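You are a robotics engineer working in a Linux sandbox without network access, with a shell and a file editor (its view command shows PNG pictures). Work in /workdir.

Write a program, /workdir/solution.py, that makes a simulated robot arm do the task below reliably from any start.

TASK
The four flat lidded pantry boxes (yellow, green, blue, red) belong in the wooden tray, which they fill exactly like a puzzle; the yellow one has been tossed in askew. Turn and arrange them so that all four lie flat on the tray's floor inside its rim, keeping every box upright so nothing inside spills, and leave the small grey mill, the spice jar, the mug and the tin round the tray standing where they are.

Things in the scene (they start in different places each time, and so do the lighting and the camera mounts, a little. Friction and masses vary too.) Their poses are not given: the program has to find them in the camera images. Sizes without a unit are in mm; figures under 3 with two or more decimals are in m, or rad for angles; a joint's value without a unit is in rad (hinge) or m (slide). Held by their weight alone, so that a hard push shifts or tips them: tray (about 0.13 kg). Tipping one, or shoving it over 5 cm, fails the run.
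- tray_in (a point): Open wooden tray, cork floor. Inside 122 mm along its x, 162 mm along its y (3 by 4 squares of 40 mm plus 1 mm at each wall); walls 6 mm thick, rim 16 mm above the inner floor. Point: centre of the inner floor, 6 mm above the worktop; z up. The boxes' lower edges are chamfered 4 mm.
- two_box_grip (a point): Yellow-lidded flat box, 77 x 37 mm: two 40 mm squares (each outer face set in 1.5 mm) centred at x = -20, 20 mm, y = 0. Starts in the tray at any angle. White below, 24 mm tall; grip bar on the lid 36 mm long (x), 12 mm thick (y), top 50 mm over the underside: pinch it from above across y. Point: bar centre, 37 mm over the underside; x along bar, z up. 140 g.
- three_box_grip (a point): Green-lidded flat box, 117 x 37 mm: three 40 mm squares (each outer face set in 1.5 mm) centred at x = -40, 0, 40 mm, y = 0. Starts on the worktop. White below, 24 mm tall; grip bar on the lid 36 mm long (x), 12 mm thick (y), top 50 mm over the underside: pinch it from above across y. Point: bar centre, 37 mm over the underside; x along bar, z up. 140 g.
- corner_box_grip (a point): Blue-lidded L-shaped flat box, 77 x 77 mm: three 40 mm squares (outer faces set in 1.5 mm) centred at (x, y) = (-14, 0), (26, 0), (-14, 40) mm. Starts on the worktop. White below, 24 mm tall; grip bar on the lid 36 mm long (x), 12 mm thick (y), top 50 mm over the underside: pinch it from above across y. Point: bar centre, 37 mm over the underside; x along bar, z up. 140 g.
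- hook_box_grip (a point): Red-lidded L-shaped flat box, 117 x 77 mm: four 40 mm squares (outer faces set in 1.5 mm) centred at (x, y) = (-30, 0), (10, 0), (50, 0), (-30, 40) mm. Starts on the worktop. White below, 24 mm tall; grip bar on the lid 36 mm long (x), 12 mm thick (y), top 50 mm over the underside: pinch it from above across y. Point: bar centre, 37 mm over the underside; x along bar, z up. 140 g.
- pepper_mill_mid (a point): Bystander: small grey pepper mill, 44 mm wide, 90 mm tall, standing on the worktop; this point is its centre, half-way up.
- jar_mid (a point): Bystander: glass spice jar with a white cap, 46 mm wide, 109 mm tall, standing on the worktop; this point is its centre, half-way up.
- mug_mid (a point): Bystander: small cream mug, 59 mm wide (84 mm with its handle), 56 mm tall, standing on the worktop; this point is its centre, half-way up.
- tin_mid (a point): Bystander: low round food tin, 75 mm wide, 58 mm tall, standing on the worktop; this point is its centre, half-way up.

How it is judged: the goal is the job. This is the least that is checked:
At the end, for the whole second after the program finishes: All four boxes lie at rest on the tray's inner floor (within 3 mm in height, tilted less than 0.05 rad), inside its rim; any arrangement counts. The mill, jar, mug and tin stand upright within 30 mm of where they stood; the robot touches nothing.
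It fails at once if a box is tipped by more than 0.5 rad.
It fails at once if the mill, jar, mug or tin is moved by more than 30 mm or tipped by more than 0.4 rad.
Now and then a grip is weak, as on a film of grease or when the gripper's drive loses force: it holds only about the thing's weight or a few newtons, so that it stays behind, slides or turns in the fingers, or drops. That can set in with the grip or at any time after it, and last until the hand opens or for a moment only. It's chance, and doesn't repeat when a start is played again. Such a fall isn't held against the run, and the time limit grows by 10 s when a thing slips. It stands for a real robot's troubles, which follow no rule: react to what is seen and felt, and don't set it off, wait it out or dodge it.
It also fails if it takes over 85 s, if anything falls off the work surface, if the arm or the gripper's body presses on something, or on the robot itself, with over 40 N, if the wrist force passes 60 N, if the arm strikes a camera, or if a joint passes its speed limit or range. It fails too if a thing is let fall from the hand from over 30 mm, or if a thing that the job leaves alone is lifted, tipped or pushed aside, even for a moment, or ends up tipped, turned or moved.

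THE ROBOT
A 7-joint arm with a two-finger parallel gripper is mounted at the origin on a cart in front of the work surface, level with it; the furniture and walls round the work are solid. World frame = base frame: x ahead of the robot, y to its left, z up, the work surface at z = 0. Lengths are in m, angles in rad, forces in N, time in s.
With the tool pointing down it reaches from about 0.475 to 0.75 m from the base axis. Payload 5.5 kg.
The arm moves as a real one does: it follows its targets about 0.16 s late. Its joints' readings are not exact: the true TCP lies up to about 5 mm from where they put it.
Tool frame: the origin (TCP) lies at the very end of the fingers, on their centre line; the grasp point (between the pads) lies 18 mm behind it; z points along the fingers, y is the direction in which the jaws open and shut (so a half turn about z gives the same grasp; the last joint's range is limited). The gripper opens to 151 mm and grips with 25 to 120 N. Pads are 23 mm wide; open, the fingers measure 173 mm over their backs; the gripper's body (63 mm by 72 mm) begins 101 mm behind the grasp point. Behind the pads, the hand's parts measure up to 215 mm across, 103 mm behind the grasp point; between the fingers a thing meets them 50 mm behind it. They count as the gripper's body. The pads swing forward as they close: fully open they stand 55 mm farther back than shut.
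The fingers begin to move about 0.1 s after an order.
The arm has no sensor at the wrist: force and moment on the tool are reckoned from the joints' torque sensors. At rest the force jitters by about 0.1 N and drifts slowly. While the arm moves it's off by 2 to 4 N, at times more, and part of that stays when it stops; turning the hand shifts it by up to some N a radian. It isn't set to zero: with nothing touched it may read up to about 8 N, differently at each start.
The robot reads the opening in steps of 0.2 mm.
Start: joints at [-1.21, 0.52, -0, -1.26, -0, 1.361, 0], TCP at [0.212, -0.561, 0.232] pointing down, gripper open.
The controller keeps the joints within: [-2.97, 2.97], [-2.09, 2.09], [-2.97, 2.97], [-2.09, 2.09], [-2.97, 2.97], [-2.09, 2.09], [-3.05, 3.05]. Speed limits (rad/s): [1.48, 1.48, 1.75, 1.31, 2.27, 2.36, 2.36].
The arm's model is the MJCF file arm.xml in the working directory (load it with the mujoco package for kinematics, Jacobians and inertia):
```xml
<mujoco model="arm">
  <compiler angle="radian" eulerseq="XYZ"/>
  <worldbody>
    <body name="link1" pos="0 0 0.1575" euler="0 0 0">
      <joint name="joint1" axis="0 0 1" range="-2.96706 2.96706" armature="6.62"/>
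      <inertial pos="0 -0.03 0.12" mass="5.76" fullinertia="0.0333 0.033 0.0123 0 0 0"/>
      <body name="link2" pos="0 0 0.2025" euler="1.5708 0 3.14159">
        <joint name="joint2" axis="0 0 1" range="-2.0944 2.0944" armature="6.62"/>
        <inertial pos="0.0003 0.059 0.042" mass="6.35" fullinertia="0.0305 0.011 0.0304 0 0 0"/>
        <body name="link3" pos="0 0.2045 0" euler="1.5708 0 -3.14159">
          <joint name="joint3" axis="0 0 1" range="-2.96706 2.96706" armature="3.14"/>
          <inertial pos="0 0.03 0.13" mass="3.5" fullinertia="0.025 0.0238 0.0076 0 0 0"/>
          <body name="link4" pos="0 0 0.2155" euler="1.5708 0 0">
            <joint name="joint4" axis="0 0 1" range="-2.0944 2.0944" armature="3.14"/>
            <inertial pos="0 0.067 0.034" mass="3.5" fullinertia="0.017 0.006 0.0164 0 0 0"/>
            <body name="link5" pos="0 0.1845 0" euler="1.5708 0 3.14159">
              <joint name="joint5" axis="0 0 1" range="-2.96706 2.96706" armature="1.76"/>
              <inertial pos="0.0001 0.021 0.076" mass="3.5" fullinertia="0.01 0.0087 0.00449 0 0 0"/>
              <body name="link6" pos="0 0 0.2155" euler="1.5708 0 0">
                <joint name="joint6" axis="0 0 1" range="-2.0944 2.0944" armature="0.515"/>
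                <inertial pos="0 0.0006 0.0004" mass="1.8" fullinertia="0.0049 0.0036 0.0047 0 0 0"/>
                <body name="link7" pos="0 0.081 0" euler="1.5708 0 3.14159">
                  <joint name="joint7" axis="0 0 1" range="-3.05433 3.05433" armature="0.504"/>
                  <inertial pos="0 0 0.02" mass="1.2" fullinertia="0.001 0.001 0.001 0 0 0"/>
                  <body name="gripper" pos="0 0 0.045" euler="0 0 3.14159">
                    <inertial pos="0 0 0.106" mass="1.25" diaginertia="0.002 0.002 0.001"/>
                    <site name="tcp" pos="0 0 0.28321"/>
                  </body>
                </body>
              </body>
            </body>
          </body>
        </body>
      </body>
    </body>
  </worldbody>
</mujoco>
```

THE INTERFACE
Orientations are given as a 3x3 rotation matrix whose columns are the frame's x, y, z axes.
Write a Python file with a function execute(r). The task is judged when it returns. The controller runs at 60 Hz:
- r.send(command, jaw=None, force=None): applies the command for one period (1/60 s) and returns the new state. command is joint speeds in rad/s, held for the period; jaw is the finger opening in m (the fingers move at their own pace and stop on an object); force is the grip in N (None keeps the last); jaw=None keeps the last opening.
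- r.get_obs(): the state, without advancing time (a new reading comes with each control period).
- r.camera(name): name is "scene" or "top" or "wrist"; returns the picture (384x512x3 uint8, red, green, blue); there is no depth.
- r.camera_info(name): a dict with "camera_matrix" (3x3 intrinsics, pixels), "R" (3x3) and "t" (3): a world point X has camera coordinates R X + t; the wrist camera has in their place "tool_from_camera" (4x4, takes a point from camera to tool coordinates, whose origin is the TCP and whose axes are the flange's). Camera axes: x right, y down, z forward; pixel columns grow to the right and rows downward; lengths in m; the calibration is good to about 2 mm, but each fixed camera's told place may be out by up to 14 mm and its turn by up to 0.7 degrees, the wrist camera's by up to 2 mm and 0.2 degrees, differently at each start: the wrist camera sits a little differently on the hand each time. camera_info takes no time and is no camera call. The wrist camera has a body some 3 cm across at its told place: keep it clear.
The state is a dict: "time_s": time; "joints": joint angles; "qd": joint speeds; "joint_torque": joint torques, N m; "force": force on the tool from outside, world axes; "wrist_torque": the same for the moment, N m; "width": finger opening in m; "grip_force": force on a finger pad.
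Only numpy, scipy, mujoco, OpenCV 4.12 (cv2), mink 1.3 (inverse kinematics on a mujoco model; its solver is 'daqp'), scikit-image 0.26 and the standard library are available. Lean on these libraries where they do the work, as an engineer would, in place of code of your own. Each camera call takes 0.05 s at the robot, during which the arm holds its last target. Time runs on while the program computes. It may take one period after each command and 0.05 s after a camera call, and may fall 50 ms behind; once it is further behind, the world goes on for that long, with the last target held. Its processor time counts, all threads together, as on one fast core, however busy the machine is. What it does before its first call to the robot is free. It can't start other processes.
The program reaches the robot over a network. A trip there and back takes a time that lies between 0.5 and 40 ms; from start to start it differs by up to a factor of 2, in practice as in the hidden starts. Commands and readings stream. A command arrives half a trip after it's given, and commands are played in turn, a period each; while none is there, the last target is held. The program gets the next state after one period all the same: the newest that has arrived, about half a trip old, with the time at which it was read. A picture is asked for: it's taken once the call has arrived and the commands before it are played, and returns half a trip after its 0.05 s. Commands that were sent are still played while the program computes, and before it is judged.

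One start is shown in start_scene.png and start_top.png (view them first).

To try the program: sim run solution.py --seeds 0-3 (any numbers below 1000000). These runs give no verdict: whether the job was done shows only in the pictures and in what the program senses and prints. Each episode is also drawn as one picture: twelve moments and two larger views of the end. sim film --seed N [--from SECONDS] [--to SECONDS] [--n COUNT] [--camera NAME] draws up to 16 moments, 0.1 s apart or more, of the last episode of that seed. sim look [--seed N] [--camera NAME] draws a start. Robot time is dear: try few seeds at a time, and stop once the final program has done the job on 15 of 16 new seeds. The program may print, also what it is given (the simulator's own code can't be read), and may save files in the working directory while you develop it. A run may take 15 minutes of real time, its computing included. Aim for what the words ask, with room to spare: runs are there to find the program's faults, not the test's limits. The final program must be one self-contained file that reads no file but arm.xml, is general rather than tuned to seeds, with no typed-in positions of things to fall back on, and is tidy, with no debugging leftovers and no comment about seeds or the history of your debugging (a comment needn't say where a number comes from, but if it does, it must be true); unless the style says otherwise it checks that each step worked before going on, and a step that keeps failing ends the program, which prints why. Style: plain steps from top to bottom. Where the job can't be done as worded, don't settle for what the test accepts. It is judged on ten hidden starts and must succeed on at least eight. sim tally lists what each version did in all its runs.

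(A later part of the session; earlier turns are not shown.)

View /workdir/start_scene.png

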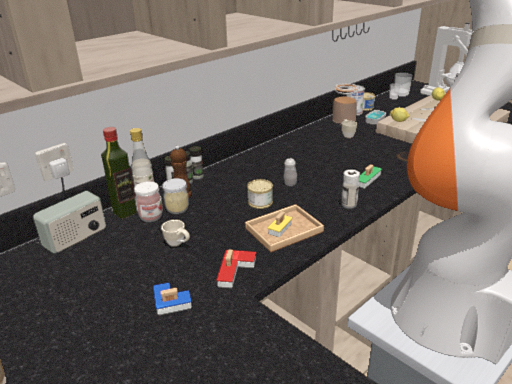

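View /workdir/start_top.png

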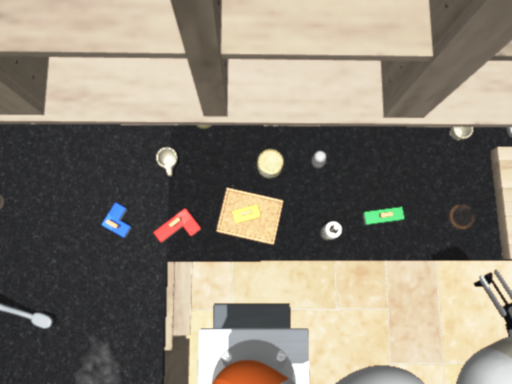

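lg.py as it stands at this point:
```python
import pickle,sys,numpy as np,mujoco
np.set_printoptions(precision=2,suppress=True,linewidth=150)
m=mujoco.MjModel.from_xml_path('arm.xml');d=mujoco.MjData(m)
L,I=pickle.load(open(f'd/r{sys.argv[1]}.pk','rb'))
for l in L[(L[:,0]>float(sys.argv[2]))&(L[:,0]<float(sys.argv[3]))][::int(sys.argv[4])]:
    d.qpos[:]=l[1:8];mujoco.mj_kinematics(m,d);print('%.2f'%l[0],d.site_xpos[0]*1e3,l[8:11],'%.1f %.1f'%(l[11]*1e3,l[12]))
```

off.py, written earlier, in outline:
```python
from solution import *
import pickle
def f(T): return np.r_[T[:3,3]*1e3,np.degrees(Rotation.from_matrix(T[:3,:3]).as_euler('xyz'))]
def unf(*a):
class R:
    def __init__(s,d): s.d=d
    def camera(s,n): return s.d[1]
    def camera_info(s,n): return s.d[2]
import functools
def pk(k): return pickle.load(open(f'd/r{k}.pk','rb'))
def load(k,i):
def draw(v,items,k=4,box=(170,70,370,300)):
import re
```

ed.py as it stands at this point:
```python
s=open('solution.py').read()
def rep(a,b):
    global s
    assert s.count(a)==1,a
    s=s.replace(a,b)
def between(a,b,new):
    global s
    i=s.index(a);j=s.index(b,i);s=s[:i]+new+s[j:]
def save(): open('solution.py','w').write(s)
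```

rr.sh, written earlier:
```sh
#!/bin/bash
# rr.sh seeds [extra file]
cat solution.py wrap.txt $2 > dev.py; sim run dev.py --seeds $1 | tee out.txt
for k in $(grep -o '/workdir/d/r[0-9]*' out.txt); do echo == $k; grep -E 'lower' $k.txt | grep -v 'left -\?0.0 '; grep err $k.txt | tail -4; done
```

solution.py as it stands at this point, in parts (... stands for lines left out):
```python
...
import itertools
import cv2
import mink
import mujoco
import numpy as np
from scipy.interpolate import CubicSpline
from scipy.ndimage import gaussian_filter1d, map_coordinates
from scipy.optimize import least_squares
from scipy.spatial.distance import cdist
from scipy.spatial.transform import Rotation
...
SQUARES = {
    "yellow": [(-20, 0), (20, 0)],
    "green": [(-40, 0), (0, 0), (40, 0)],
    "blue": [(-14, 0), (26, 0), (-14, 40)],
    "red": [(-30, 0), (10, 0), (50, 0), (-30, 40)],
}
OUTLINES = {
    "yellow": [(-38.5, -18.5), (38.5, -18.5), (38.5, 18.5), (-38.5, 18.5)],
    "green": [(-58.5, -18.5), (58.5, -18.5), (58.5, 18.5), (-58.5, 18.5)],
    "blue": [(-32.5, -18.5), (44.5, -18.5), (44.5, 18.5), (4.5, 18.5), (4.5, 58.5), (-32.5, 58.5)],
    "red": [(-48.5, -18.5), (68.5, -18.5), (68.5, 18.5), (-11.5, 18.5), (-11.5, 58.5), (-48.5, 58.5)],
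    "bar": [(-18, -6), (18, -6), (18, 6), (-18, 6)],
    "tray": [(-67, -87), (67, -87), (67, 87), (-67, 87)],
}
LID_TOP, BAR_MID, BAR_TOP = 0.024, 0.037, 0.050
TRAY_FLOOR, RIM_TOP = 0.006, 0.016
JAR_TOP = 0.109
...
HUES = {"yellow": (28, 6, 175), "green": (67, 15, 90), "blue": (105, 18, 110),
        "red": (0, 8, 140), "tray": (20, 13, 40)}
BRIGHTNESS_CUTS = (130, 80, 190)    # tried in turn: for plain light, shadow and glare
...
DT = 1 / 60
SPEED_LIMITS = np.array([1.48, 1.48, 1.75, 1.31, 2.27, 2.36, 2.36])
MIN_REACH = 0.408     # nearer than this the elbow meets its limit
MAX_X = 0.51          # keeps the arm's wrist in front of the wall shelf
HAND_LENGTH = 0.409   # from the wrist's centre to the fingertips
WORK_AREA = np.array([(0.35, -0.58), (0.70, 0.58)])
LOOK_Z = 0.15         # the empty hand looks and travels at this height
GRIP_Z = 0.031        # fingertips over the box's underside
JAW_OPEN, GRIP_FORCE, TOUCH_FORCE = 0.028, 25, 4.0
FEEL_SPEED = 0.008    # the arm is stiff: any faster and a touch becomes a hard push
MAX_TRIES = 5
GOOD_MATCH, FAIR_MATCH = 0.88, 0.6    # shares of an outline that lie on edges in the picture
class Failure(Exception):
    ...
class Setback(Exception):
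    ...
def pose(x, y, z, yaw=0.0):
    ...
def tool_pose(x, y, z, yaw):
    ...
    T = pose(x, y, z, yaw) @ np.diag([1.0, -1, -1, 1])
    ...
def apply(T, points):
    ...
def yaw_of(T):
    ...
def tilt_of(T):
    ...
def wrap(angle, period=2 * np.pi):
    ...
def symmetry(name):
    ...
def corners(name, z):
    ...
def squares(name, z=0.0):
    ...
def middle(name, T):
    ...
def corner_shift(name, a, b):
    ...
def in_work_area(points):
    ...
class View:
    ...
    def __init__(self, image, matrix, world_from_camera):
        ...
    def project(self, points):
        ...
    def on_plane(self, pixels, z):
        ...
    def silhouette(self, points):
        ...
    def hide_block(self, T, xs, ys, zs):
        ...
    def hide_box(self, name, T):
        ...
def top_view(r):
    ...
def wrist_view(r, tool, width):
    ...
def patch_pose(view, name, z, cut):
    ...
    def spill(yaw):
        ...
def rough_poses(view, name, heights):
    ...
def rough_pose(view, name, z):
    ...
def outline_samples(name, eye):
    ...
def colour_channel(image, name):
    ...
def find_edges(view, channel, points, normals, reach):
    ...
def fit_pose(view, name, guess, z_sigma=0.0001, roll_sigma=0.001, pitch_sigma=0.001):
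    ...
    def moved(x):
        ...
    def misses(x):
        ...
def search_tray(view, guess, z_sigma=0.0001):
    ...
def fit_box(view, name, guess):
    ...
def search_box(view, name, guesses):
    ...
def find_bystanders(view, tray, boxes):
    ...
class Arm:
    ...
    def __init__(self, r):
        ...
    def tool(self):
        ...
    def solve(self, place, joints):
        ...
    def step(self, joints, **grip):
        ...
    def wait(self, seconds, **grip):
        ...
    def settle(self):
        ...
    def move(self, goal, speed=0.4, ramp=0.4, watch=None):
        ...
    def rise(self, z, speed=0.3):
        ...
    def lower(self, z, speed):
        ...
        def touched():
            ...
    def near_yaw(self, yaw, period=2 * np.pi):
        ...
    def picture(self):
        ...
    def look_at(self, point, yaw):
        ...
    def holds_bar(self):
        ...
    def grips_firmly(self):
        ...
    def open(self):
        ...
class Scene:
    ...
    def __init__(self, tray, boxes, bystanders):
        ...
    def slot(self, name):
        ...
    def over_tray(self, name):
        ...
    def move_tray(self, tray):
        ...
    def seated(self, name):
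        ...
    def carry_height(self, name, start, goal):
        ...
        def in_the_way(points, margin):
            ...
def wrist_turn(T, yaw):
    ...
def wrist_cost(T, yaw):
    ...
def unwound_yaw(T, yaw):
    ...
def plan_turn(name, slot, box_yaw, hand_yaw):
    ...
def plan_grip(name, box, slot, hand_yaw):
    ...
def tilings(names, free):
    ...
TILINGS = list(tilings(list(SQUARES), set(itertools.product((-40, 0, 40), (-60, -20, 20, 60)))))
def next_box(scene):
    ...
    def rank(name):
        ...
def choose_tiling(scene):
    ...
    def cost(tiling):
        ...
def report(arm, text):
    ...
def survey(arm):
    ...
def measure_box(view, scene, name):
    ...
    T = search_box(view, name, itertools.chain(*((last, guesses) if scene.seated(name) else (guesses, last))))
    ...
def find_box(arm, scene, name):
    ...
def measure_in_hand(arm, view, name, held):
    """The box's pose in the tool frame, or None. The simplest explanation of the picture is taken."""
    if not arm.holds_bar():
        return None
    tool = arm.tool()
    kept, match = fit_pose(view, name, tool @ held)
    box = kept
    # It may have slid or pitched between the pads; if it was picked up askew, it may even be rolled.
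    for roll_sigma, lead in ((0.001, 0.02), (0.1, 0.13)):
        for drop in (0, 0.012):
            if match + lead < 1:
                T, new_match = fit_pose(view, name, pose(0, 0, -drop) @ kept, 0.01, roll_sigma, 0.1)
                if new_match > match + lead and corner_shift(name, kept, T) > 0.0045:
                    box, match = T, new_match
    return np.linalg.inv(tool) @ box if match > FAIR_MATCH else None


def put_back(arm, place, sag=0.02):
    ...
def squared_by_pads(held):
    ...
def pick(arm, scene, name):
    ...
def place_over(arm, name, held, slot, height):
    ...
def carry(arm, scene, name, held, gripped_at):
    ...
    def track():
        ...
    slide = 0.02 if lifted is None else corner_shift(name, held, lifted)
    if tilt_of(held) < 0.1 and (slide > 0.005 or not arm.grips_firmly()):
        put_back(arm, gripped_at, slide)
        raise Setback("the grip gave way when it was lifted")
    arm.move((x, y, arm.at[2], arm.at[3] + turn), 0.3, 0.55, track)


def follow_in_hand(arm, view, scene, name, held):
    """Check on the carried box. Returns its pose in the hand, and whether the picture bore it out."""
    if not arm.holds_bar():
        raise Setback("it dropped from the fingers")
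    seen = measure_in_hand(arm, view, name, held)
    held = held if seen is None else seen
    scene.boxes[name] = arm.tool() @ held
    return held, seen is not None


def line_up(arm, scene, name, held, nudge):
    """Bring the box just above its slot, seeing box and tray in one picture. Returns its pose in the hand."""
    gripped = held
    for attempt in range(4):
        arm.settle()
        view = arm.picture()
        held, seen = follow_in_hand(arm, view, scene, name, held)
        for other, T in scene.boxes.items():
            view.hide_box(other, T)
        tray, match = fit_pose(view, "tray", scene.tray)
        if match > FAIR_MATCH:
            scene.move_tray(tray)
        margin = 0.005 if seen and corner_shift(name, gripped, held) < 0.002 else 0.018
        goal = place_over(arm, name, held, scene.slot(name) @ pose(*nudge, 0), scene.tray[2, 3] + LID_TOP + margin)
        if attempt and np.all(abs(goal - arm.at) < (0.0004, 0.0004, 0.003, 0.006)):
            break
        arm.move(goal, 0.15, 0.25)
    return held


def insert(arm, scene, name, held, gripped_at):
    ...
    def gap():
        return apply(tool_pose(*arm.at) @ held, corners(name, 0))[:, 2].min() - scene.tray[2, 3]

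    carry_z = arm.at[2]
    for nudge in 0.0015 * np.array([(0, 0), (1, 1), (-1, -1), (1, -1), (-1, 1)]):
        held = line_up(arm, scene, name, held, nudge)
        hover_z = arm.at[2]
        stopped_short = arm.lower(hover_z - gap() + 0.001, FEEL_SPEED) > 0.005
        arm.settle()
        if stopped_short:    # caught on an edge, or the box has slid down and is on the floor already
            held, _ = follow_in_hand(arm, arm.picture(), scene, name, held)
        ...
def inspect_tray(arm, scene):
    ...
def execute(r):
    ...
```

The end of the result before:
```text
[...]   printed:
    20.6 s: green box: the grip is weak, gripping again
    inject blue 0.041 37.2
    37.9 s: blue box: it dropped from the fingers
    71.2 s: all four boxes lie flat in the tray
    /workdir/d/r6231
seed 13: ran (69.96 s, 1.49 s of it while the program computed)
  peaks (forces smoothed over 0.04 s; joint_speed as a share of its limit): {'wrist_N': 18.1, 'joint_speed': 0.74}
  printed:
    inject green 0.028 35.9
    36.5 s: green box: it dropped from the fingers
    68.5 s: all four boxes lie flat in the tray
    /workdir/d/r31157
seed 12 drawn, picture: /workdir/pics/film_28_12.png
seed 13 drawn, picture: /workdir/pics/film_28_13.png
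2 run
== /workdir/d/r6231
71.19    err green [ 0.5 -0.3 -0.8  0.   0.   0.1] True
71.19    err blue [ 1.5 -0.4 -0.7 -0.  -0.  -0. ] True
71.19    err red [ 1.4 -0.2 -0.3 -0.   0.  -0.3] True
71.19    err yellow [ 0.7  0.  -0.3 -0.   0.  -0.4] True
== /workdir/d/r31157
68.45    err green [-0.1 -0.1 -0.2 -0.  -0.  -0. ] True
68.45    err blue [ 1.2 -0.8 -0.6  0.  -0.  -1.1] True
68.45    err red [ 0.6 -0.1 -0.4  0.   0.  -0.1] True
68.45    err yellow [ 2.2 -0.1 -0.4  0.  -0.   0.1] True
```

```bash
cd /workdir; awk '$1>57 && $1<68' d/r20723.txt | grep -E 'held|lower|tray'; awk '$1>58.5 && $1<60.5' d/r20723.txt; python3 lg.py 20723 59 64.3 15;  python3 -c "
from off import *
k=20723
ix=[i for i,d in enumerate(pk(k)[1]) if d[3] is not None and d[3][0]>59]
cv2.imwrite('m.png',np.hstack([cv2.resize(load(k,ix[j]).image[60:330,110:360,::-1],None,fx=2,fy=2) for j in (0,1,3,4)]))"
```

View /workdir/m.png

```text
57.51 held blue [ -0.   -1.8 -31.4  -0.    0.   -0.3] 0.01035 25
59.76 held blue None 0.00945 26
59.76   fit 28 tray () [480.9 -13.    8.6  -0.   -0.   10.4] 0.43
60.56 held blue None 0.00945 25
60.56   fit 29 tray () [480.9 -13.5   8.6  -0.   -0.   10.3] 0.67
61.33 held blue None 0.00945 25
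61.33   fit 30 tray () [480.  -12.5   8.6  -0.   -0.    9.6] 0.69
62.07 held blue None 0.00945 25
62.07   fit 31 tray () [480.  -12.3   8.6  -0.   -0.    9.6] 0.67
63.84 lower [0.5118 0.0275 0.0737 1.7427] left 32.4 F [ 3.5  3.9 11.8]
64.17 held blue None 0.00945 26
65.07 held blue None 0.00945 25
65.07   fit 33 tray () [479.9 -12.3   8.6  -0.   -0.    9.6] 0.66
65.71 held blue None 0.00945 25
65.71   fit 34 tray () [480.  -12.6   8.6  -0.   -0.    9.5] 0.63
67.33 lower [0.5101 0.0289 0.0747 1.7434] left 33.7 F [3.3 2.8 8.4]
67.66 held blue None 0.00945 25
59.76   fit 28 blue () [511.1  26.1  42.8  -0.    0.   99.4] 0.0
59.76   fit 28 blue (0.01, 0.001, 0.1) [504.    6.6  24.   -0.3   3.   90.3] 0.23
59.76   fit 28 blue (0.01, 0.001, 0.1) [504.8  18.9  25.5  -0.4   6.8  93.1] 0.33
59.76   fit 28 blue (0.01, 0.1, 0.1) [511.1  26.1  42.8  -0.    0.   99.4] 0.0
59.76   fit 28 blue (0.01, 0.1, 0.1) [502.6  19.3  25.8   7.    3.8  94.4] 0.36
59.76 held blue None 0.00945 26
59.76   fit 28 tray () [480.9 -13.    8.6  -0.   -0.   10.4] 0.43
59.01 [495.39 119.66  74.12] [-6.66  1.34 -2.51] 10.3 24.8
59.26 [505.52  53.64  74.17] [-5.55 -0.69 -1.9 ] 18.0 0.0
59.51 [509.08  28.1   74.18] [-3.92  0.3  -1.07] 9.4 25.7
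59.76 [509.36  25.83  74.17] [-4.34  1.81 -1.94] 9.4 25.7
60.17 [509.17  25.66  76.18] [-4.35  0.3  -4.3 ] 9.4 25.1
60.42 [509.29  25.66  81.61] [-5.32 -0.23 -2.66] 9.4 25.1
60.87 [509.27  25.68  82.1 ] [-5.71  0.17 -3.15] 9.4 25.1
61.12 [511.53  26.57  82.42] [-4.75 -0.47 -3.16] 9.4 25.1
61.53 [512.19  26.83  82.51] [-4.96 -0.65 -4.21] 9.4 25.1
61.78 [511.98  27.17  82.48] [-4.04 -0.41 -4.14] 9.4 25.1
62.03 [511.79  27.46  82.45] [-3.76  0.02 -4.07] 9.4 25.1
62.46 [511.8   27.48  82.32] [-3.61 -0.47 -3.94] 9.4 25.1
62.71 [511.79  27.48  80.79] [-5.6   0.6  -3.32] 9.4 25.1
62.96 [511.78  27.48  78.82] [-5.02  0.22 -3.64] 9.4 25.1
63.21 [511.78  27.48  76.83] [-5.1   0.85 -2.5 ] 9.4 25.1
63.46 [511.78  27.48  74.83] [-5.37 -0.01 -2.67] 9.4 25.1
63.71 [512.11  27.44  73.01] [-3.56 -1.72  3.62] 9.4 26.8
63.96 [512.06  27.42  72.74] [-4.88 -1.05 -0.09] 9.4 26.6
```

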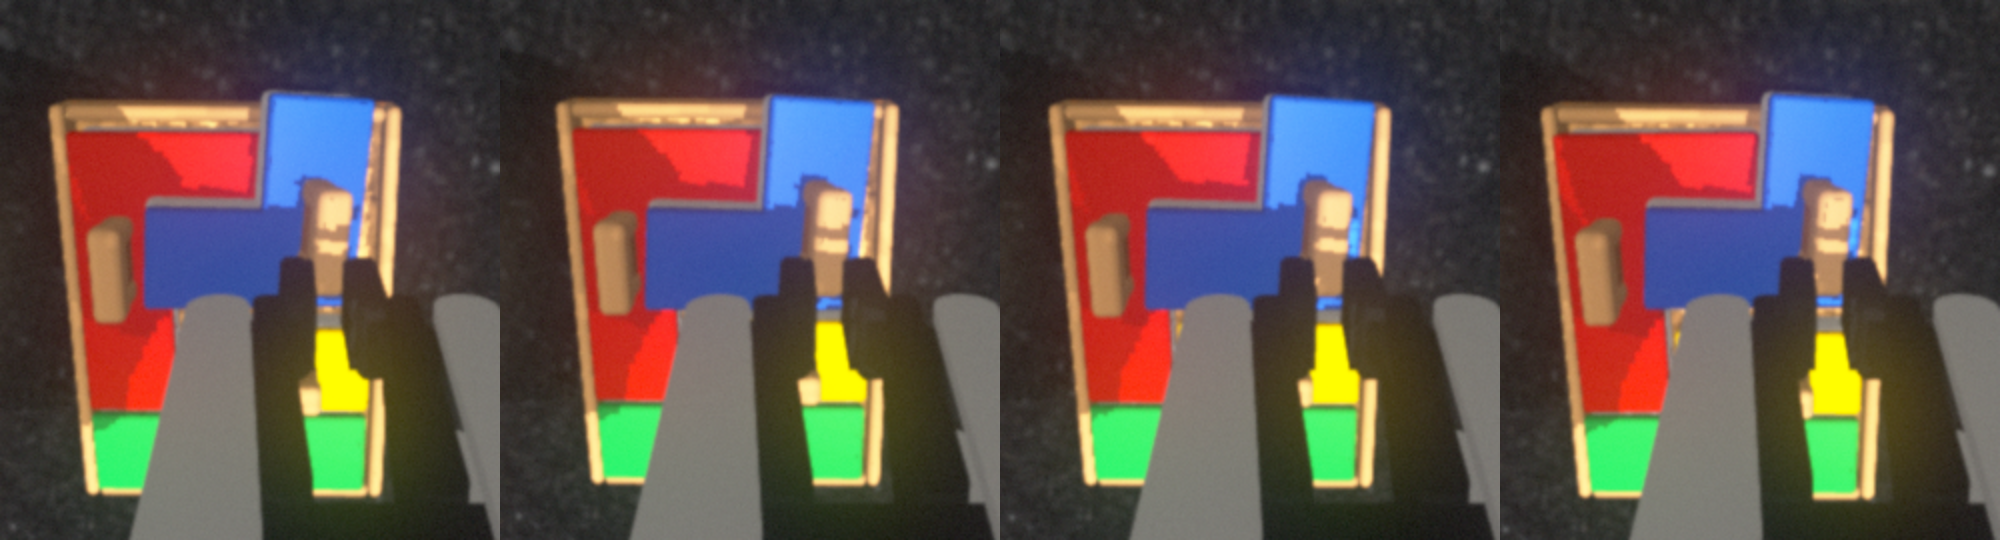

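```bash
cd /workdir; python3 - <<'E'
from ed import *
between("    # It may have slid or pitched","    return np.linalg.inv(tool) @ box if",'''    # It may have slid or pitched between the pads; if caught askew, it may even be rolled.
    for roll_sigma, lead, shifts in ((0.001, 0.02, [0]), (0.1, 0.13, [0, 0.011, -0.011, 0.022, -0.022])):
        for shift, drop in itertools.product(shifts, (0, 0.012)):
            if match + lead < 1:
                T, new_match = fit_pose(view, name, tool @ held @ pose(shift, 0, -drop), 0.01, roll_sigma, 0.1)
                if new_match > match + lead and corner_shift(name, kept, T) > 0.0045:
                    box, match = T, new_match
''')
between("def follow_in_hand","def line_up",'''def follow_in_hand(arm, view, scene, name, held):
    """Check on the box over its slot. Returns its pose in the hand; if that is unclear, sets it down."""
    if not arm.holds_bar():
        raise Setback("it dropped from the fingers")
    held = measure_in_hand(arm, view, name, held)
    if held is None:
        floor_z = scene.tray[2, 3] + GRIP_Z
        arm.lower(min(arm.at[2], floor_z + BAR_TOP + 0.02), 0.04)
        arm.lower(floor_z, FEEL_SPEED)
        raise Setback("it has shifted in the fingers")
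    scene.boxes[name] = arm.tool() @ held
    return held


''')
rep("held, seen = follow","held = follow");rep("held, _ = follow","held = follow");rep("if seen and corner","if corner")
rep('''        if match > FAIR_MATCH:
            scene.move_tray''','''        if match < 0.8:
            tray = search_tray(view, scene.tray)
        if tray is not None:
            scene.move_tray''')
save()
E
python3 -c "
from off import *
class A:
    def holds_bar(s): return True
    def tool(s): return v.pose@np.linalg.inv(pk(20723)[1][28][2]['tool_from_camera'])
for i in (28,29,31):
    v=load(20723,i);D=np.diag([1.,-1,-1,1]);h=measure_in_hand(A(),v,'blue',D@unf(0,-1.8,-31.4,0,0,0));print(None if h is None else f(D@h))"
sed -i 's/_WHICH=(2,)/_WHICH=(3,)/' inj.txt; ./rr.sh 9 inj.txt; cat solution.py
```

```text
[ 16.7   8.3 -45.8  13.3  -0.9  -4.6]
[ 15.3   7.4 -46.2  12.1   0.4  -4.6]
[ 15.5   7.  -45.9  11.3  -0.   -4.5]
seed 9: ran (64.63 s, 1.08 s of it while the program computed)
  peaks (forces smoothed over 0.04 s; joint_speed as a share of its limit): {'wrist_N': 17.88, 'joint_speed': 0.74}
  printed:
    inject blue 0.06 53.2
    63.1 s: all four boxes lie flat in the tray
    /workdir/d/r20723
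seed 9 drawn, picture: /workdir/pics/film_29_9.png
1 run
== /workdir/d/r20723
63.12    err green [-0.7  0.1  0.1  0.  -0.  -0.2] True
63.12    err blue [-2.  -1.6 -0.2 -0.   0.   0.8] True
63.12    err red [ 0.5 -0.9  0.1  0.   0.  -0. ] True
63.12    err yellow [ 0.4  0.1 -0.2 -0.   0.  -0.1] True
"""Pack four flat pantry boxes into the wooden tray.

The top camera gives the rough layout. Exact poses come from fitting the known outlines to
wrist pictures. Before a box is lowered, box and tray are measured in one picture, so that
the errors of the camera mount and of the joint readings cancel.

Poses are 4x4 matrices. A box's origin is on its underside, below the middle of its bar;
the tray's is the centre of its inner floor.
"""
import itertools

import cv2
import mink
import mujoco
import numpy as np
from scipy.interpolate import CubicSpline
from scipy.ndimage import gaussian_filter1d, map_coordinates
from scipy.optimize import least_squares
from scipy.spatial.distance import cdist
from scipy.spatial.transform import Rotation

# The things: centres of the boxes' squares and anticlockwise outlines in mm, heights in m.
SQUARES = {
    "yellow": [(-20, 0), (20, 0)],
    "green": [(-40, 0), (0, 0), (40, 0)],
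    "blue": [(-14, 0), (26, 0), (-14, 40)],
    "red": [(-30, 0), (10, 0), (50, 0), (-30, 40)],
}
OUTLINES = {
    "yellow": [(-38.5, -18.5), (38.5, -18.5), (38.5, 18.5), (-38.5, 18.5)],
    "green": [(-58.5, -18.5), (58.5, -18.5), (58.5, 18.5), (-58.5, 18.5)],
    "blue": [(-32.5, -18.5), (44.5, -18.5), (44.5, 18.5), (4.5, 18.5), (4.5, 58.5), (-32.5, 58.5)],
    "red": [(-48.5, -18.5), (68.5, -18.5), (68.5, 18.5), (-11.5, 18.5), (-11.5, 58.5), (-48.5, 58.5)],
    "bar": [(-18, -6), (18, -6), (18, 6), (-18, 6)],
    "tray": [(-67, -87), (67, -87), (67, 87), (-67, 87)],
}
LID_TOP, BAR_MID, BAR_TOP = 0.024, 0.037, 0.050
TRAY_FLOOR, RIM_TOP = 0.006, 0.016
JAR_TOP = 0.109

# Colours: OpenCV hue, its tolerance and least saturation.
HUES = {"yellow": (28, 6, 175), "green": (67, 15, 90), "blue": (105, 18, 110),
        "red": (0, 8, 140), "tray": (20, 13, 40)}
BRIGHTNESS_CUTS = (130, 80, 190)    # tried in turn: for plain light, shadow and glare

# The robot and the room it has.
DT = 1 / 60
SPEED_LIMITS = np.array([1.48, 1.48, 1.75, 1.31, 2.27, 2.36, 2.36])
MIN_REACH = 0.408     # nearer than this the elbow meets its limit
MAX_X = 0.51          # keeps the arm's wrist in front of the wall shelf
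HAND_LENGTH = 0.409   # from the wrist's centre to the fingertips
WORK_AREA = np.array([(0.35, -0.58), (0.70, 0.58)])
LOOK_Z = 0.15         # the empty hand looks and travels at this height
GRIP_Z = 0.031        # fingertips over the box's underside
JAW_OPEN, GRIP_FORCE, TOUCH_FORCE = 0.028, 25, 4.0
FEEL_SPEED = 0.008    # the arm is stiff: any faster and a touch becomes a hard push
MAX_TRIES = 5
GOOD_MATCH, FAIR_MATCH = 0.88, 0.6    # shares of an outline that lie on edges in the picture


class Failure(Exception):
    """The job cannot go on."""


class Setback(Exception):
    """A step did not work, and the box has to be found and picked up again."""


# ---------------------------------------------------------------- geometry

def pose(x, y, z, yaw=0.0):
    c, s = np.cos(yaw), np.sin(yaw)
    return np.array([[c, -s, 0, x], [s, c, 0, y], [0, 0, 1, z], [0, 0, 0, 1]])


def tool_pose(x, y, z, yaw):
    """The hand points down, leaning only as much as keeps the wrist off the shelf."""
    T = pose(x, y, z, yaw) @ np.diag([1.0, -1, -1, 1])
    T[:3, :3] = Rotation.from_euler("y", min(0, MAX_X - x) / HAND_LENGTH).as_matrix() @ T[:3, :3]
    return T


def apply(T, points):
    return np.asarray(points) @ T[:3, :3].T + T[:3, 3]


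def yaw_of(T):
    return np.arctan2(T[1, 0], T[0, 0])


def tilt_of(T):
    return np.arccos(min(1.0, abs(T[2, 2])))


def wrap(angle, period=2 * np.pi):
    return (angle + period / 2) % period - period / 2


def symmetry(name):
    """The least turn after which a box looks the same."""
    return np.pi if len(OUTLINES[name]) == 4 else 2 * np.pi


def corners(name, z):
    return np.array([(x / 1000, y / 1000, z) for x, y in OUTLINES[name]])


def squares(name, z=0.0):
    return np.array([(x / 1000, y / 1000, z) for x, y in SQUARES[name]])


def middle(name, T):
    return apply(T, squares(name, LID_TOP / 2).mean(0))


def corner_shift(name, a, b):
    """How far a corner of the box moves at most between two poses."""
    return np.linalg.norm(apply(a, corners(name, 0)) - apply(b, corners(name, 0)), axis=1).max()


def in_work_area(points):
    return np.all((points > WORK_AREA[0]) & (points < WORK_AREA[1]), axis=-1)


# ---------------------------------------------------------------- vision

class View:
    """A picture with its calibration and a mask of what is hidden in it."""

    def __init__(self, image, matrix, world_from_camera):
        self.image, self.matrix, self.pose = image, matrix, world_from_camera
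        self.inverse = np.linalg.inv(world_from_camera)
        self.hidden = np.ones(image.shape[:2], np.uint8)
        self.hidden[5:-5, 5:-5] = 0

    def project(self, points):
        p = apply(self.inverse, points) @ self.matrix.T
        return p[:, :2] / p[:, 2:]

    def on_plane(self, pixels, z):
        rays = np.c_[pixels, np.ones(len(pixels))] @ (self.pose[:3, :3] @ np.linalg.inv(self.matrix)).T
        return self.pose[:2, 3] + rays[:, :2] * (z - self.pose[2, 3]) / rays[:, 2:]

    def silhouette(self, points):
        hull = cv2.convexHull(np.rint(self.project(points)).astype(np.int32))
        return cv2.fillConvexPoly(np.zeros_like(self.hidden), hull, 1)

    def hide_block(self, T, xs, ys, zs):
        self.hidden |= self.silhouette(apply(T, list(itertools.product(xs, ys, zs))))

    def hide_box(self, name, T):
        for x, y, _ in squares(name):
            self.hide_block(T, (x - 0.021, x + 0.021), (y - 0.021, y + 0.021), (0, LID_TOP))


def top_view(r):
    info = r.camera_info("top")
    camera_from_world = np.r_[np.c_[info["R"], info["t"]], [[0, 0, 0, 1]]]
    return View(r.camera("top"), info["camera_matrix"], np.linalg.inv(camera_from_world))


def wrist_view(r, tool, width):
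    info = r.camera_info("wrist")
    view = View(r.camera("wrist"), info["camera_matrix"], tool @ info["tool_from_camera"])
    for side in (-1, 1):
        pad, links = side * (width / 2 + np.array([(0, 0.017), (0.008, 0.048)]))
        view.hide_block(tool, (-0.013, 0.013), pad, (-0.05, 0))
        view.hide_block(tool, (-0.03, 0.018), links, (-0.12, -0.045))
    view.hide_block(tool, (-0.08, 0.015), (-0.06, 0.06), (-0.14, -0.125))    # the gripper's body
    return view


def patch_pose(view, name, z, cut):
    """Level pose at height z on the largest patch of the thing's colour; None if its size is wrong."""
    hue, tolerance, saturation = HUES[name]
    h, s, v = cv2.split(cv2.cvtColor(view.image, cv2.COLOR_RGB2HSV).astype(np.int16))
    mask = (abs((h - hue + 90) % 180 - 90) <= tolerance) & (s > saturation) & (v > cut) & (view.hidden == 0)
    patches = cv2.findContours(mask.astype(np.uint8), cv2.RETR_EXTERNAL, cv2.CHAIN_APPROX_SIMPLE)[0]
    top = z + (RIM_TOP if name == "tray" else LID_TOP)
    patches = [p for p in patches if cv2.contourArea(p) > 50 and in_work_area(view.on_plane(p[:, 0], top).mean(0))]
    if not patches:
        return None
    patch = max(patches, key=cv2.contourArea)
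    border = view.on_plane(patch[:, 0], top).astype(np.float32)
    if not 0.45 < cv2.contourArea(border * 1000) / cv2.contourArea(np.float32(OUTLINES[name])) < 1.5:
        return None
    if name == "tray":
        centre, (a, b), degrees = cv2.minAreaRect(border * 1000)
        return pose(*np.array(centre) / 1000, z, wrap(np.radians(degrees + 90 * (a > b)), np.pi))
    pixels = cv2.findNonZero(cv2.fillPoly(np.zeros_like(view.hidden), [patch], 1))[:, 0]
    points = view.on_plane(pixels[::1 + len(pixels) // 500], top)
    centres = squares(name)[:, :2]

    def spill(yaw):
        local = (points - points.mean(0)) @ pose(0, 0, 0, yaw)[:2, :2] + centres.mean(0)
        return np.sum(np.maximum(abs(local[:, None] - centres).max(2).min(1) - 0.018, 0) ** 2)

    yaw = min(np.radians(np.arange(0, 360, 4)), key=spill)
    return pose(*points.mean(0), z, yaw) @ pose(*-centres.mean(0), 0)


def rough_poses(view, name, heights):
    for z, cut in itertools.product(heights, BRIGHTNESS_CUTS):
        if (T := patch_pose(view, name, z, cut)) is not None:
            yield T


def rough_pose(view, name, z):
    return next(rough_poses(view, name, [z]), None)


def outline_samples(name, eye):
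    """Points on a thing's outline as seen from eye, and the directions in which its colour ends."""
    parts = [(name, RIM_TOP, 1)] if name == "tray" else [(name, LID_TOP, 1), ("bar", BAR_TOP - 0.002, -1)]
    points, normals = [], []
    for part, z, sign in parts:
        vertices = corners(part, z)
        for a, b in zip(vertices, np.roll(vertices, -1, 0)):
            length = np.linalg.norm(b - a)
            along = (b - a) / length
            out = np.array([along[1], -along[0], 0])
            if part == "bar" and (eye - a) @ out > 0.005:
                continue    # here the bar's flank borders the lid, not its top
            if part == "tray" and (eye - a) @ out > 0:
                a = np.r_[a[:2], -TRAY_FLOOR]    # the wall's outside shows, so the outline is its foot
            steps = np.linspace(0.004, length - 0.004, int(length / 0.0025))
            points += list(a + steps[:, None] * along)
            normals += [sign * out] * len(steps)
    return np.array(points), np.array(normals)


def colour_channel(image, name):
    """High on the thing; level, as far as possible, on all that may lie beside it."""
    r, g, b = cv2.split(image.astype(np.float32))
    if name == "yellow":
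        return np.maximum(np.minimum(r, g) - 1.4 * b, -20)
    if name == "green":
        return np.maximum(g - np.maximum(r, b), -40)
    if name == "blue":
        return np.maximum(b - r, -60)
    if name == "red":
        return np.maximum(r - g, 0)
    # Closing wipes out the dark inner walls; the power lifts the shaded outer walls off the worktop.
    wood = cv2.morphologyEx(np.maximum(r, np.maximum(g, b)), cv2.MORPH_CLOSE, np.ones((7, 7)))
    return 255 * (wood / 255) ** 0.3


def find_edges(view, channel, points, normals, reach):
    """Steepest fall of the channel within reach pixels across each point of an outline."""
    pixels = view.project(points)
    across = view.project(points + 0.001 * normals) - pixels
    across /= np.linalg.norm(across, axis=1, keepdims=True)
    offsets = np.arange(-reach - 2, reach + 2.01, 0.125)
    lines = pixels[:, None] + offsets[:, None] * across[:, None]
    profiles = map_coordinates(channel, [lines[..., 1], lines[..., 0]], order=1, mode="nearest")
    fall = -8 * gaussian_filter1d(profiles, 6, axis=1, order=1) * (abs(offsets) <= reach)
    edges = pixels + offsets[fall.argmax(1), None] * across
    visible = map_coordinates(view.hidden, pixels.T[::-1], order=0, cval=1) == 0
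    return edges, across, visible, visible & (fall.max(1) > 7)


def fit_pose(view, name, guess, z_sigma=0.0001, roll_sigma=0.001, pitch_sigma=0.001):
    """Fit a thing's outline to the picture's edges. Returns the pose and the share that matches.

    The sigmas say how far height and tilt may be expected to differ from the guess.
    """
    channel = colour_channel(view.image, name)
    sigmas = np.array([0.02, 0.02, z_sigma, roll_sigma, pitch_sigma, 0.3, 0.2])

    def moved(x):
        T = guess.copy()
        T[:3, :3] = guess[:3, :3] @ Rotation.from_rotvec(x[3:6] * sigmas[3:6]).as_matrix()
        T[:3, 3] += x[:3] * sigmas[:3]
        return T

    def misses(x):
        glare = x[6] * sigmas[6]    # pixels by which a bright thing looks larger than it is
        return np.sum((view.project(apply(moved(x), points)) - edges) * across, axis=1)[found] + glare

    x = np.zeros(7)
    for reach in (9, 5, 2.5, 2):
        T = moved(x)
        points, normals = outline_samples(name, apply(np.linalg.inv(T), view.pose[:3, 3]))
        edges, across, visible, found = find_edges(view, channel, apply(T, points), normals @ T[:3, :3].T, reach)
        if found.sum() < 12:
            return guess, 0.0
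        for _ in range(2):
            weights = 1 / np.hypot(1, misses(x) / (reach / 4))
            x = least_squares(lambda x: np.r_[weights * misses(x), 0.7 * x], x, method="lm", ftol=1e-3).x
    return moved(x), np.sum(abs(misses(x)) < 1) / visible.sum()


def search_tray(view, guess, z_sigma=0.0001):
    """The tray's pose, searched from its patch of colour and then outwards from a guess, or None."""
    shifts = sorted(itertools.product(0.012 * np.arange(-3, 4), repeat=2), key=np.linalg.norm)
    best, best_match = None, FAIR_MATCH
    for start in itertools.chain(rough_poses(view, "tray", [guess[2, 3]]), (pose(*s, 0) @ guess for s in shifts)):
        if abs(wrap(yaw_of(start) - yaw_of(guess))) > 0.5:
            continue
        T, match = fit_pose(view, "tray", start, z_sigma)
        if best is not None and match > 0.75 and np.linalg.norm(T[:3, 3] - best[:3, 3]) < 0.001:
            return T    # partly covered, but two searches agree
        if match > best_match:
            best, best_match = T, match
        if match > GOOD_MATCH:
            break
    return best


def fit_box(view, name, guess):
    """Fit a box, keeping the guess's height and tilt unless the picture speaks against them."""
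    kept, kept_match = fit_pose(view, name, guess, z_sigma=0.0005)
    free, free_match = fit_pose(view, name, kept, z_sigma=0.015, roll_sigma=0.15, pitch_sigma=0.15)
    lead = -0.01 if corner_shift(name, kept, free) > 0.007 else 0.08
    return (free, free_match) if free_match > kept_match + lead else (kept, kept_match)


def search_box(view, name, guesses):
    """The best fit of a box from a series of guesses, or None."""
    best, best_match = None, FAIR_MATCH
    for guess in guesses:
        T, match = fit_box(view, name, guess)
        if match < GOOD_MATCH:
            T, match = fit_box(view, name, T)
        if best is not None and match > 0.7 and np.linalg.norm(T[:3, 3] - best[:3, 3]) < 0.003:
            return T    # partly covered, but two searches agree
        if match > best_match:
            best, best_match = T, match + 0.03
        if match > GOOD_MATCH:
            break
    return best


def find_bystanders(view, tray, boxes):
    """Points (x, y) on whatever stands out from the dark worktop, other than tray and boxes."""
    view.hide_block(tray, (-0.07, 0.07), (-0.09, 0.09), (0, RIM_TOP))
    for name, T in boxes.items():
< truncated lines 354-523 >
    """The same yaw, give or take whole turns, within the wrist's range over T."""
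    return np.arctan2(T[1, 3], T[0, 3]) + wrist_turn(T, yaw)


def plan_turn(name, slot, box_yaw, hand_yaw):
    """Cost and angle of the best turn that takes a box, gripped with that yaw of the hand, into its slot."""
    options = []
    for spin in (0, symmetry(name)):
        yaw = unwound_yaw(slot, hand_yaw + yaw_of(slot) + spin - box_yaw)
        options.append((abs(yaw - hand_yaw) + wrist_cost(slot, yaw), yaw - hand_yaw))
    return min(options)


def plan_grip(name, box, slot, hand_yaw):
    """Cost, yaw of the hand and following turn for the better of the two ways to grip the bar."""
    options = []
    for flip in (0, np.pi):
        yaw = unwound_yaw(box, yaw_of(box) + flip)
        cost, turn = plan_turn(name, slot, yaw_of(box), yaw)
        options.append((cost + wrist_cost(box, yaw) + 0.3 * abs(yaw - hand_yaw), yaw, turn))
    return min(options)


def tilings(names, free):
    """All ways to cover the free squares (mm) with the boxes, as poses in the tray."""
    if not names:
        yield {}
        return
    name = names[0]
    for yaw in np.arange(0, symmetry(name), np.pi / 2):
        shape = np.rint(1000 * apply(pose(0, 0, 0, yaw), squares(name))[:, :2]).astype(int)
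        for origin in np.array(sorted(free)) - shape[0]:
            covered = set(map(tuple, (shape + origin).tolist()))
            if covered <= free:
                for rest in tilings(names[1:], free - covered):
                    yield {name: pose(*origin / 1000, 0, yaw), **rest}


TILINGS = list(tilings(list(SQUARES), set(itertools.product((-40, 0, 40), (-60, -20, 20, 60)))))


def next_box(scene):
    """Boxes loose in the tray come first, the uppermost before the others; then the nearest."""
    def rank(name):
        if scene.over_tray(name):
            return 0, -middle(name, scene.boxes[name])[2]
        return 1, np.linalg.norm(scene.boxes[name][:2, 3] - scene.tray[:2, 3])

    return min((name for name in scene.boxes if not scene.seated(name)), key=rank, default=None)


def choose_tiling(scene):
    """The tiling within easy reach that needs little turning and low carrying, so that a slip does no harm."""
    def cost(tiling):
        trial = Scene(scene.tray, dict(scene.boxes), scene.bystanders)
        trial.slots, total = tiling, 0
        while name := next_box(trial):
            box, slot = trial.boxes[name], trial.slot(name)
            turning, _, turn = plan_grip(name, box, slot, 0)
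            height = trial.carry_height(name, (*box[:2, 3], yaw_of(box)), (*slot[:2, 3], yaw_of(box) + turn))
            beyond = max(0, (slot[0, 3] - MAX_X) / 3, MIN_REACH - np.hypot(*slot[:2, 3]))
            total += turning + 100 * height + 1000 * beyond
            trial.boxes[name] = slot
        return total

    return dict(min(TILINGS, key=cost))


# ---------------------------------------------------------------- steps

def report(arm, text):
    print(f"{arm.state['time_s']:.1f} s: {text}")


def survey(arm):
    """Find everything from above, then measure the tray and the yellow box from close by."""
    view = top_view(arm.r)
    boxes = {name: rough_pose(view, name, 0) for name in ("green", "blue", "red")}
    rough_tray = rough_pose(view, "tray", TRAY_FLOOR)
    for name, T in {**boxes, "tray": rough_tray}.items():
        if T is None:
            raise Failure(f"not found in the top picture: {name}")
    bystanders = find_bystanders(view, rough_tray, boxes)

    arm.wait(DT, jaw=JAW_OPEN, force=GRIP_FORCE)
    view = arm.look_at(rough_tray[:2, 3], yaw_of(rough_tray))
    tray = search_tray(view, rough_tray, z_sigma=0.004)
    if tray is None:
        raise Failure("the tray is not in the wrist picture")
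    shift = tray[:3, 3] - rough_tray[:3, 3]
    boxes = {name: pose(*shift) @ T for name, T in boxes.items()}
    yellow = search_box(view, "yellow", rough_poses(view, "yellow", [tray[2, 3]]))
    boxes["yellow"] = tray if yellow is None else yellow
    return Scene(tray, boxes, bystanders + shift[:2])


def measure_box(view, scene, name):
    """Update the pose of a box that lies somewhere in the picture. Returns whether it was seen."""
    in_tray = np.all(abs(middle(name, np.linalg.inv(scene.tray) @ scene.boxes[name])[:2]) < (0.067, 0.087))
    ground = scene.tray[2, 3] - (0 if in_tray else TRAY_FLOOR)
    guesses = rough_poses(view, name, ground + np.array([0, 0.012, 0.026]))    # it may have fallen on others
    last = [scene.boxes[name]]
    T = search_box(view, name, itertools.chain(*((last, guesses) if scene.seated(name) else (guesses, last))))
    if T is not None:
        scene.boxes[name] = T
    return T is not None


def find_box(arm, scene, name):
    """Measure the box with the hand above it, turned the way it will grip."""
    for _ in range(4):
        expected = middle(name, scene.boxes[name])
        yaw = plan_grip(name, scene.boxes[name], scene.slot(name), arm.at[3])[1]
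        view = arm.look_at(expected, yaw)
        if scene.over_tray(name) and (tray := search_tray(view, scene.tray)) is not None:
            scene.move_tray(tray)
        if measure_box(view, scene, name):
            box = scene.boxes[name]
            if np.linalg.norm(middle(name, box) - expected) < 0.04 and abs(wrap(yaw_of(box) - yaw, np.pi)) < 0.5:
                return
            continue
        rough = rough_pose(view, name, 0)
        if rough is None:
            arm.move(arm.home)    # out of the top camera's way
            arm.settle()
            rough = rough_pose(top_view(arm.r), name, 0)
        scene.boxes[name] = scene.tray if rough is None else rough
    raise Failure(f"the {name} box is not to be seen standing upright")


def measure_in_hand(arm, view, name, held):
    """The box's pose in the tool frame, or None. The simplest explanation of the picture is taken."""
    if not arm.holds_bar():
        return None
    tool = arm.tool()
    kept, match = fit_pose(view, name, tool @ held)
    box = kept
    # It may have slid or pitched between the pads; if caught askew, it may even be rolled.
    for roll_sigma, lead, shifts in ((0.001, 0.02, [0]), (0.1, 0.13, [0, 0.011, -0.011, 0.022, -0.022])):
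        for shift, drop in itertools.product(shifts, (0, 0.012)):
            if match + lead < 1:
                T, new_match = fit_pose(view, name, tool @ held @ pose(shift, 0, -drop), 0.01, roll_sigma, 0.1)
                if new_match > match + lead and corner_shift(name, kept, T) > 0.0045:
                    box, match = T, new_match
    return np.linalg.inv(tool) @ box if match > FAIR_MATCH else None


def put_back(arm, place, sag=0.02):
    """Return the box to where it was gripped; it may hang lower in the fingers by up to sag."""
    arm.move((*place[:2], arm.at[2], place[3]), 0.25)
    arm.move(place + (0, 0, sag + 0.003, 0), 0.1, 0.3)
    arm.lower(place[2] + 0.001, FEEL_SPEED)
    arm.open()


def squared_by_pads(held):
    """A box's pose in the tool frame once the pads have centred and squared its bar. Its pitch stays."""
    along, across = held[:3, 0] * (1, 0, 1), np.sign(held[:3, 1]) * (0, 1, 0)
    along /= np.linalg.norm(along)
    bar = pose(*apply(held, (0, 0, BAR_MID)) * (1, 0, 1))
    bar[:3, :3] = np.c_[along, across, np.cross(along, across)]
    return bar @ pose(0, 0, -BAR_MID)


def pick(arm, scene, name):
    """Grip the box by its bar. Returns its pose in the tool frame and the place of the grip."""
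    box = scene.boxes[name]
    tilted = tilt_of(box) > 0.07
    pinch = (GRIP_Z + BAR_TOP) / 2
    x, y, z = apply(box, (0, 0, pinch)) + (0, 0, GRIP_Z - pinch + 0.008 * tilt_of(box))
    if np.any(np.all(abs((scene.bystanders - (x, y)) @ box[:2, :2]) < (0.02, 0.055), axis=1)):
        raise Failure(f"the {name} box lies too close to a bystander to be gripped")
    arm.wait(DT, jaw=JAW_OPEN + 0.02 * abs(box[2, 1]))
    arm.move((x, y, z + 0.028, arm.near_yaw(yaw_of(box), np.pi)), 0.25)
    if arm.lower(z, FEEL_SPEED if tilted else 0.04) > 0.012:
        raise Setback("the fingers met something on the way to its bar")
    gripped_at = arm.at
    for _ in range(3):
        arm.wait(0.6 if tilted else 0.4, jaw=0)
        expected = squared_by_pads(np.linalg.inv(arm.tool()) @ box)
        if tilted:    # a box that leans on something can only square up once it is free
            arm.rise(gripped_at[2] + 0.02, 0.04)
            arm.settle()
        held = measure_in_hand(arm, arm.picture(), name, expected)
        arm.wait(DT)
        if held is not None and arm.grips_firmly():
            return held, gripped_at
        if tilted:
            arm.lower(gripped_at[2], FEEL_SPEED)
        if held is None or tilted:
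            raise Setback("it does not sit properly in the fingers")
        report(arm, f"{name} box: the grip is weak, gripping again")
        arm.open()
    raise Setback("the grip stays weak")


def place_over(arm, name, held, slot, height):
    """The place of the hand that has the held box over the slot, its lowest corner at that height."""
    yaw = arm.near_yaw(arm.at[3] + yaw_of(slot) - yaw_of(tool_pose(*arm.at) @ held))
    box = tool_pose(*slot[:2, 3], 0, yaw) @ held
    x, y = (slot[:3, 3] + middle(name, slot) - middle(name, box))[:2]
    return np.array([x, y, height - apply(box, corners(name, 0))[:, 2].min(), yaw])


def carry(arm, scene, name, held, gripped_at):
    """Lift the box and bring it over its slot, as low as the way allows."""
    def track():
        if arm.holds_bar():
            scene.boxes[name] = arm.tool() @ held

    box = arm.tool() @ held
    _, turn = plan_turn(name, scene.slot(name), yaw_of(box), arm.at[3])
    if abs(wrap(yaw_of(box) + turn - yaw_of(scene.slot(name)))) > np.pi / 2:
        scene.slots[name] = scene.slots[name] @ pose(0, 0, 0, np.pi)    # a straight box fits either way round
    slot = scene.slot(name)
    height = scene.carry_height(name, (*box[:2, 3], yaw_of(box)), (*slot[:2, 3], yaw_of(box) + turn))
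    x, y, z, _ = place_over(arm, name, held, slot, height)

    arm.rise(z, 0.15)
    arm.wait(0.1)
    lifted = measure_in_hand(arm, arm.picture(), name, held)
    if not arm.holds_bar():
        raise Setback("it stayed behind when the hand rose")
    slide = 0.02 if lifted is None else corner_shift(name, held, lifted)
    if tilt_of(held) < 0.1 and (slide > 0.005 or not arm.grips_firmly()):
        put_back(arm, gripped_at, slide)
        raise Setback("the grip gave way when it was lifted")
    arm.move((x, y, arm.at[2], arm.at[3] + turn), 0.3, 0.55, track)


def follow_in_hand(arm, view, scene, name, held):
    """Check on the box over its slot. Returns its pose in the hand; if that is unclear, sets it down."""
    if not arm.holds_bar():
        raise Setback("it dropped from the fingers")
    held = measure_in_hand(arm, view, name, held)
    if held is None:
        floor_z = scene.tray[2, 3] + GRIP_Z
        arm.lower(min(arm.at[2], floor_z + BAR_TOP + 0.02), 0.04)
        arm.lower(floor_z, FEEL_SPEED)
        raise Setback("it has shifted in the fingers")
    scene.boxes[name] = arm.tool() @ held
    return held


def line_up(arm, scene, name, held, nudge):
    """Bring the box just above its slot, seeing box and tray in one picture. Returns its pose in the hand."""
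    gripped = held
    for attempt in range(4):
        arm.settle()
        view = arm.picture()
        held = follow_in_hand(arm, view, scene, name, held)
        for other, T in scene.boxes.items():
            view.hide_box(other, T)
        tray, match = fit_pose(view, "tray", scene.tray)
        if match < 0.8:
            tray = search_tray(view, scene.tray)
        if tray is not None:
            scene.move_tray(tray)
        margin = 0.005 if corner_shift(name, gripped, held) < 0.002 else 0.018
        goal = place_over(arm, name, held, scene.slot(name) @ pose(*nudge, 0), scene.tray[2, 3] + LID_TOP + margin)
        if attempt and np.all(abs(goal - arm.at) < (0.0004, 0.0004, 0.003, 0.006)):
            break
        arm.move(goal, 0.15, 0.25)
    return held


def insert(arm, scene, name, held, gripped_at):
    """Lower the box into its slot by feel and let go; if it catches on an edge, try a little aside."""
    def gap():
        return apply(tool_pose(*arm.at) @ held, corners(name, 0))[:, 2].min() - scene.tray[2, 3]

    carry_z = arm.at[2]
    for nudge in 0.0015 * np.array([(0, 0), (1, 1), (-1, -1), (1, -1), (-1, 1)]):
        held = line_up(arm, scene, name, held, nudge)
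        hover_z = arm.at[2]
        stopped_short = arm.lower(hover_z - gap() + 0.001, FEEL_SPEED) > 0.005
        arm.settle()
        if stopped_short:    # caught on an edge, or the box has slid down and is on the floor already
            held = follow_in_hand(arm, arm.picture(), scene, name, held)
        if gap() < 0.009 + 0.025 * tilt_of(held):    # a tilted box is wider and drops in as it levels
            arm.open()
            scene.boxes[name] = scene.slot(name)
            return
        report(arm, f"{name} box: caught {1000 * gap():.0f} mm above the floor")
        arm.rise(hover_z, 0.05)
    arm.rise(carry_z, 0.15)
    put_back(arm, gripped_at)
    scene.boxes[name] = arm.tool() @ held
    inspect_tray(arm, scene)
    raise Setback("it does not go into its slot")


def inspect_tray(arm, scene):
    """Measure the tray and every box in it anew."""
    for turn in (0, 0.8, 1.6):
        yaw = arm.at[3] - np.copysign(turn, arm.at[3])
        view = arm.look_at(scene.tray[:2, 3], yaw)
        tray = search_tray(view, scene.tray)
        if tray is None:
            continue
        scene.move_tray(tray)
        inside = [name for name in scene.boxes if scene.over_tray(name)]
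        if all([measure_box(view, scene, name) for name in inside]):
            return
        if not all(scene.seated(name) for name in inside):
            return    # a loose box may cover the others; they are checked once it is in its slot
    raise Failure("the tray and its boxes cannot be made out")


def execute(r):
    arm = Arm(r)
    try:
        scene = survey(arm)
        scene.slots = choose_tiling(scene)
        tries = dict.fromkeys(SQUARES, 0)
        while name := next_box(scene):
            tries[name] += 1
            if tries[name] > MAX_TRIES:
                raise Failure(f"the {name} box is not in its slot after {MAX_TRIES} tries")
            try:
                find_box(arm, scene, name)
                if not scene.seated(name):
                    held, gripped_at = pick(arm, scene, name)
                    carry(arm, scene, name, held, gripped_at)
                    insert(arm, scene, name, held, gripped_at)
            except Setback as setback:
                report(arm, f"{name} box: {setback}")
                arm.open()
            if scene.over_tray(name):
                inspect_tray(arm, scene)
        report(arm, "all four boxes lie flat in the tray")
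    except Failure as failure:
        report(arm, f"stopped, {failure}")
```

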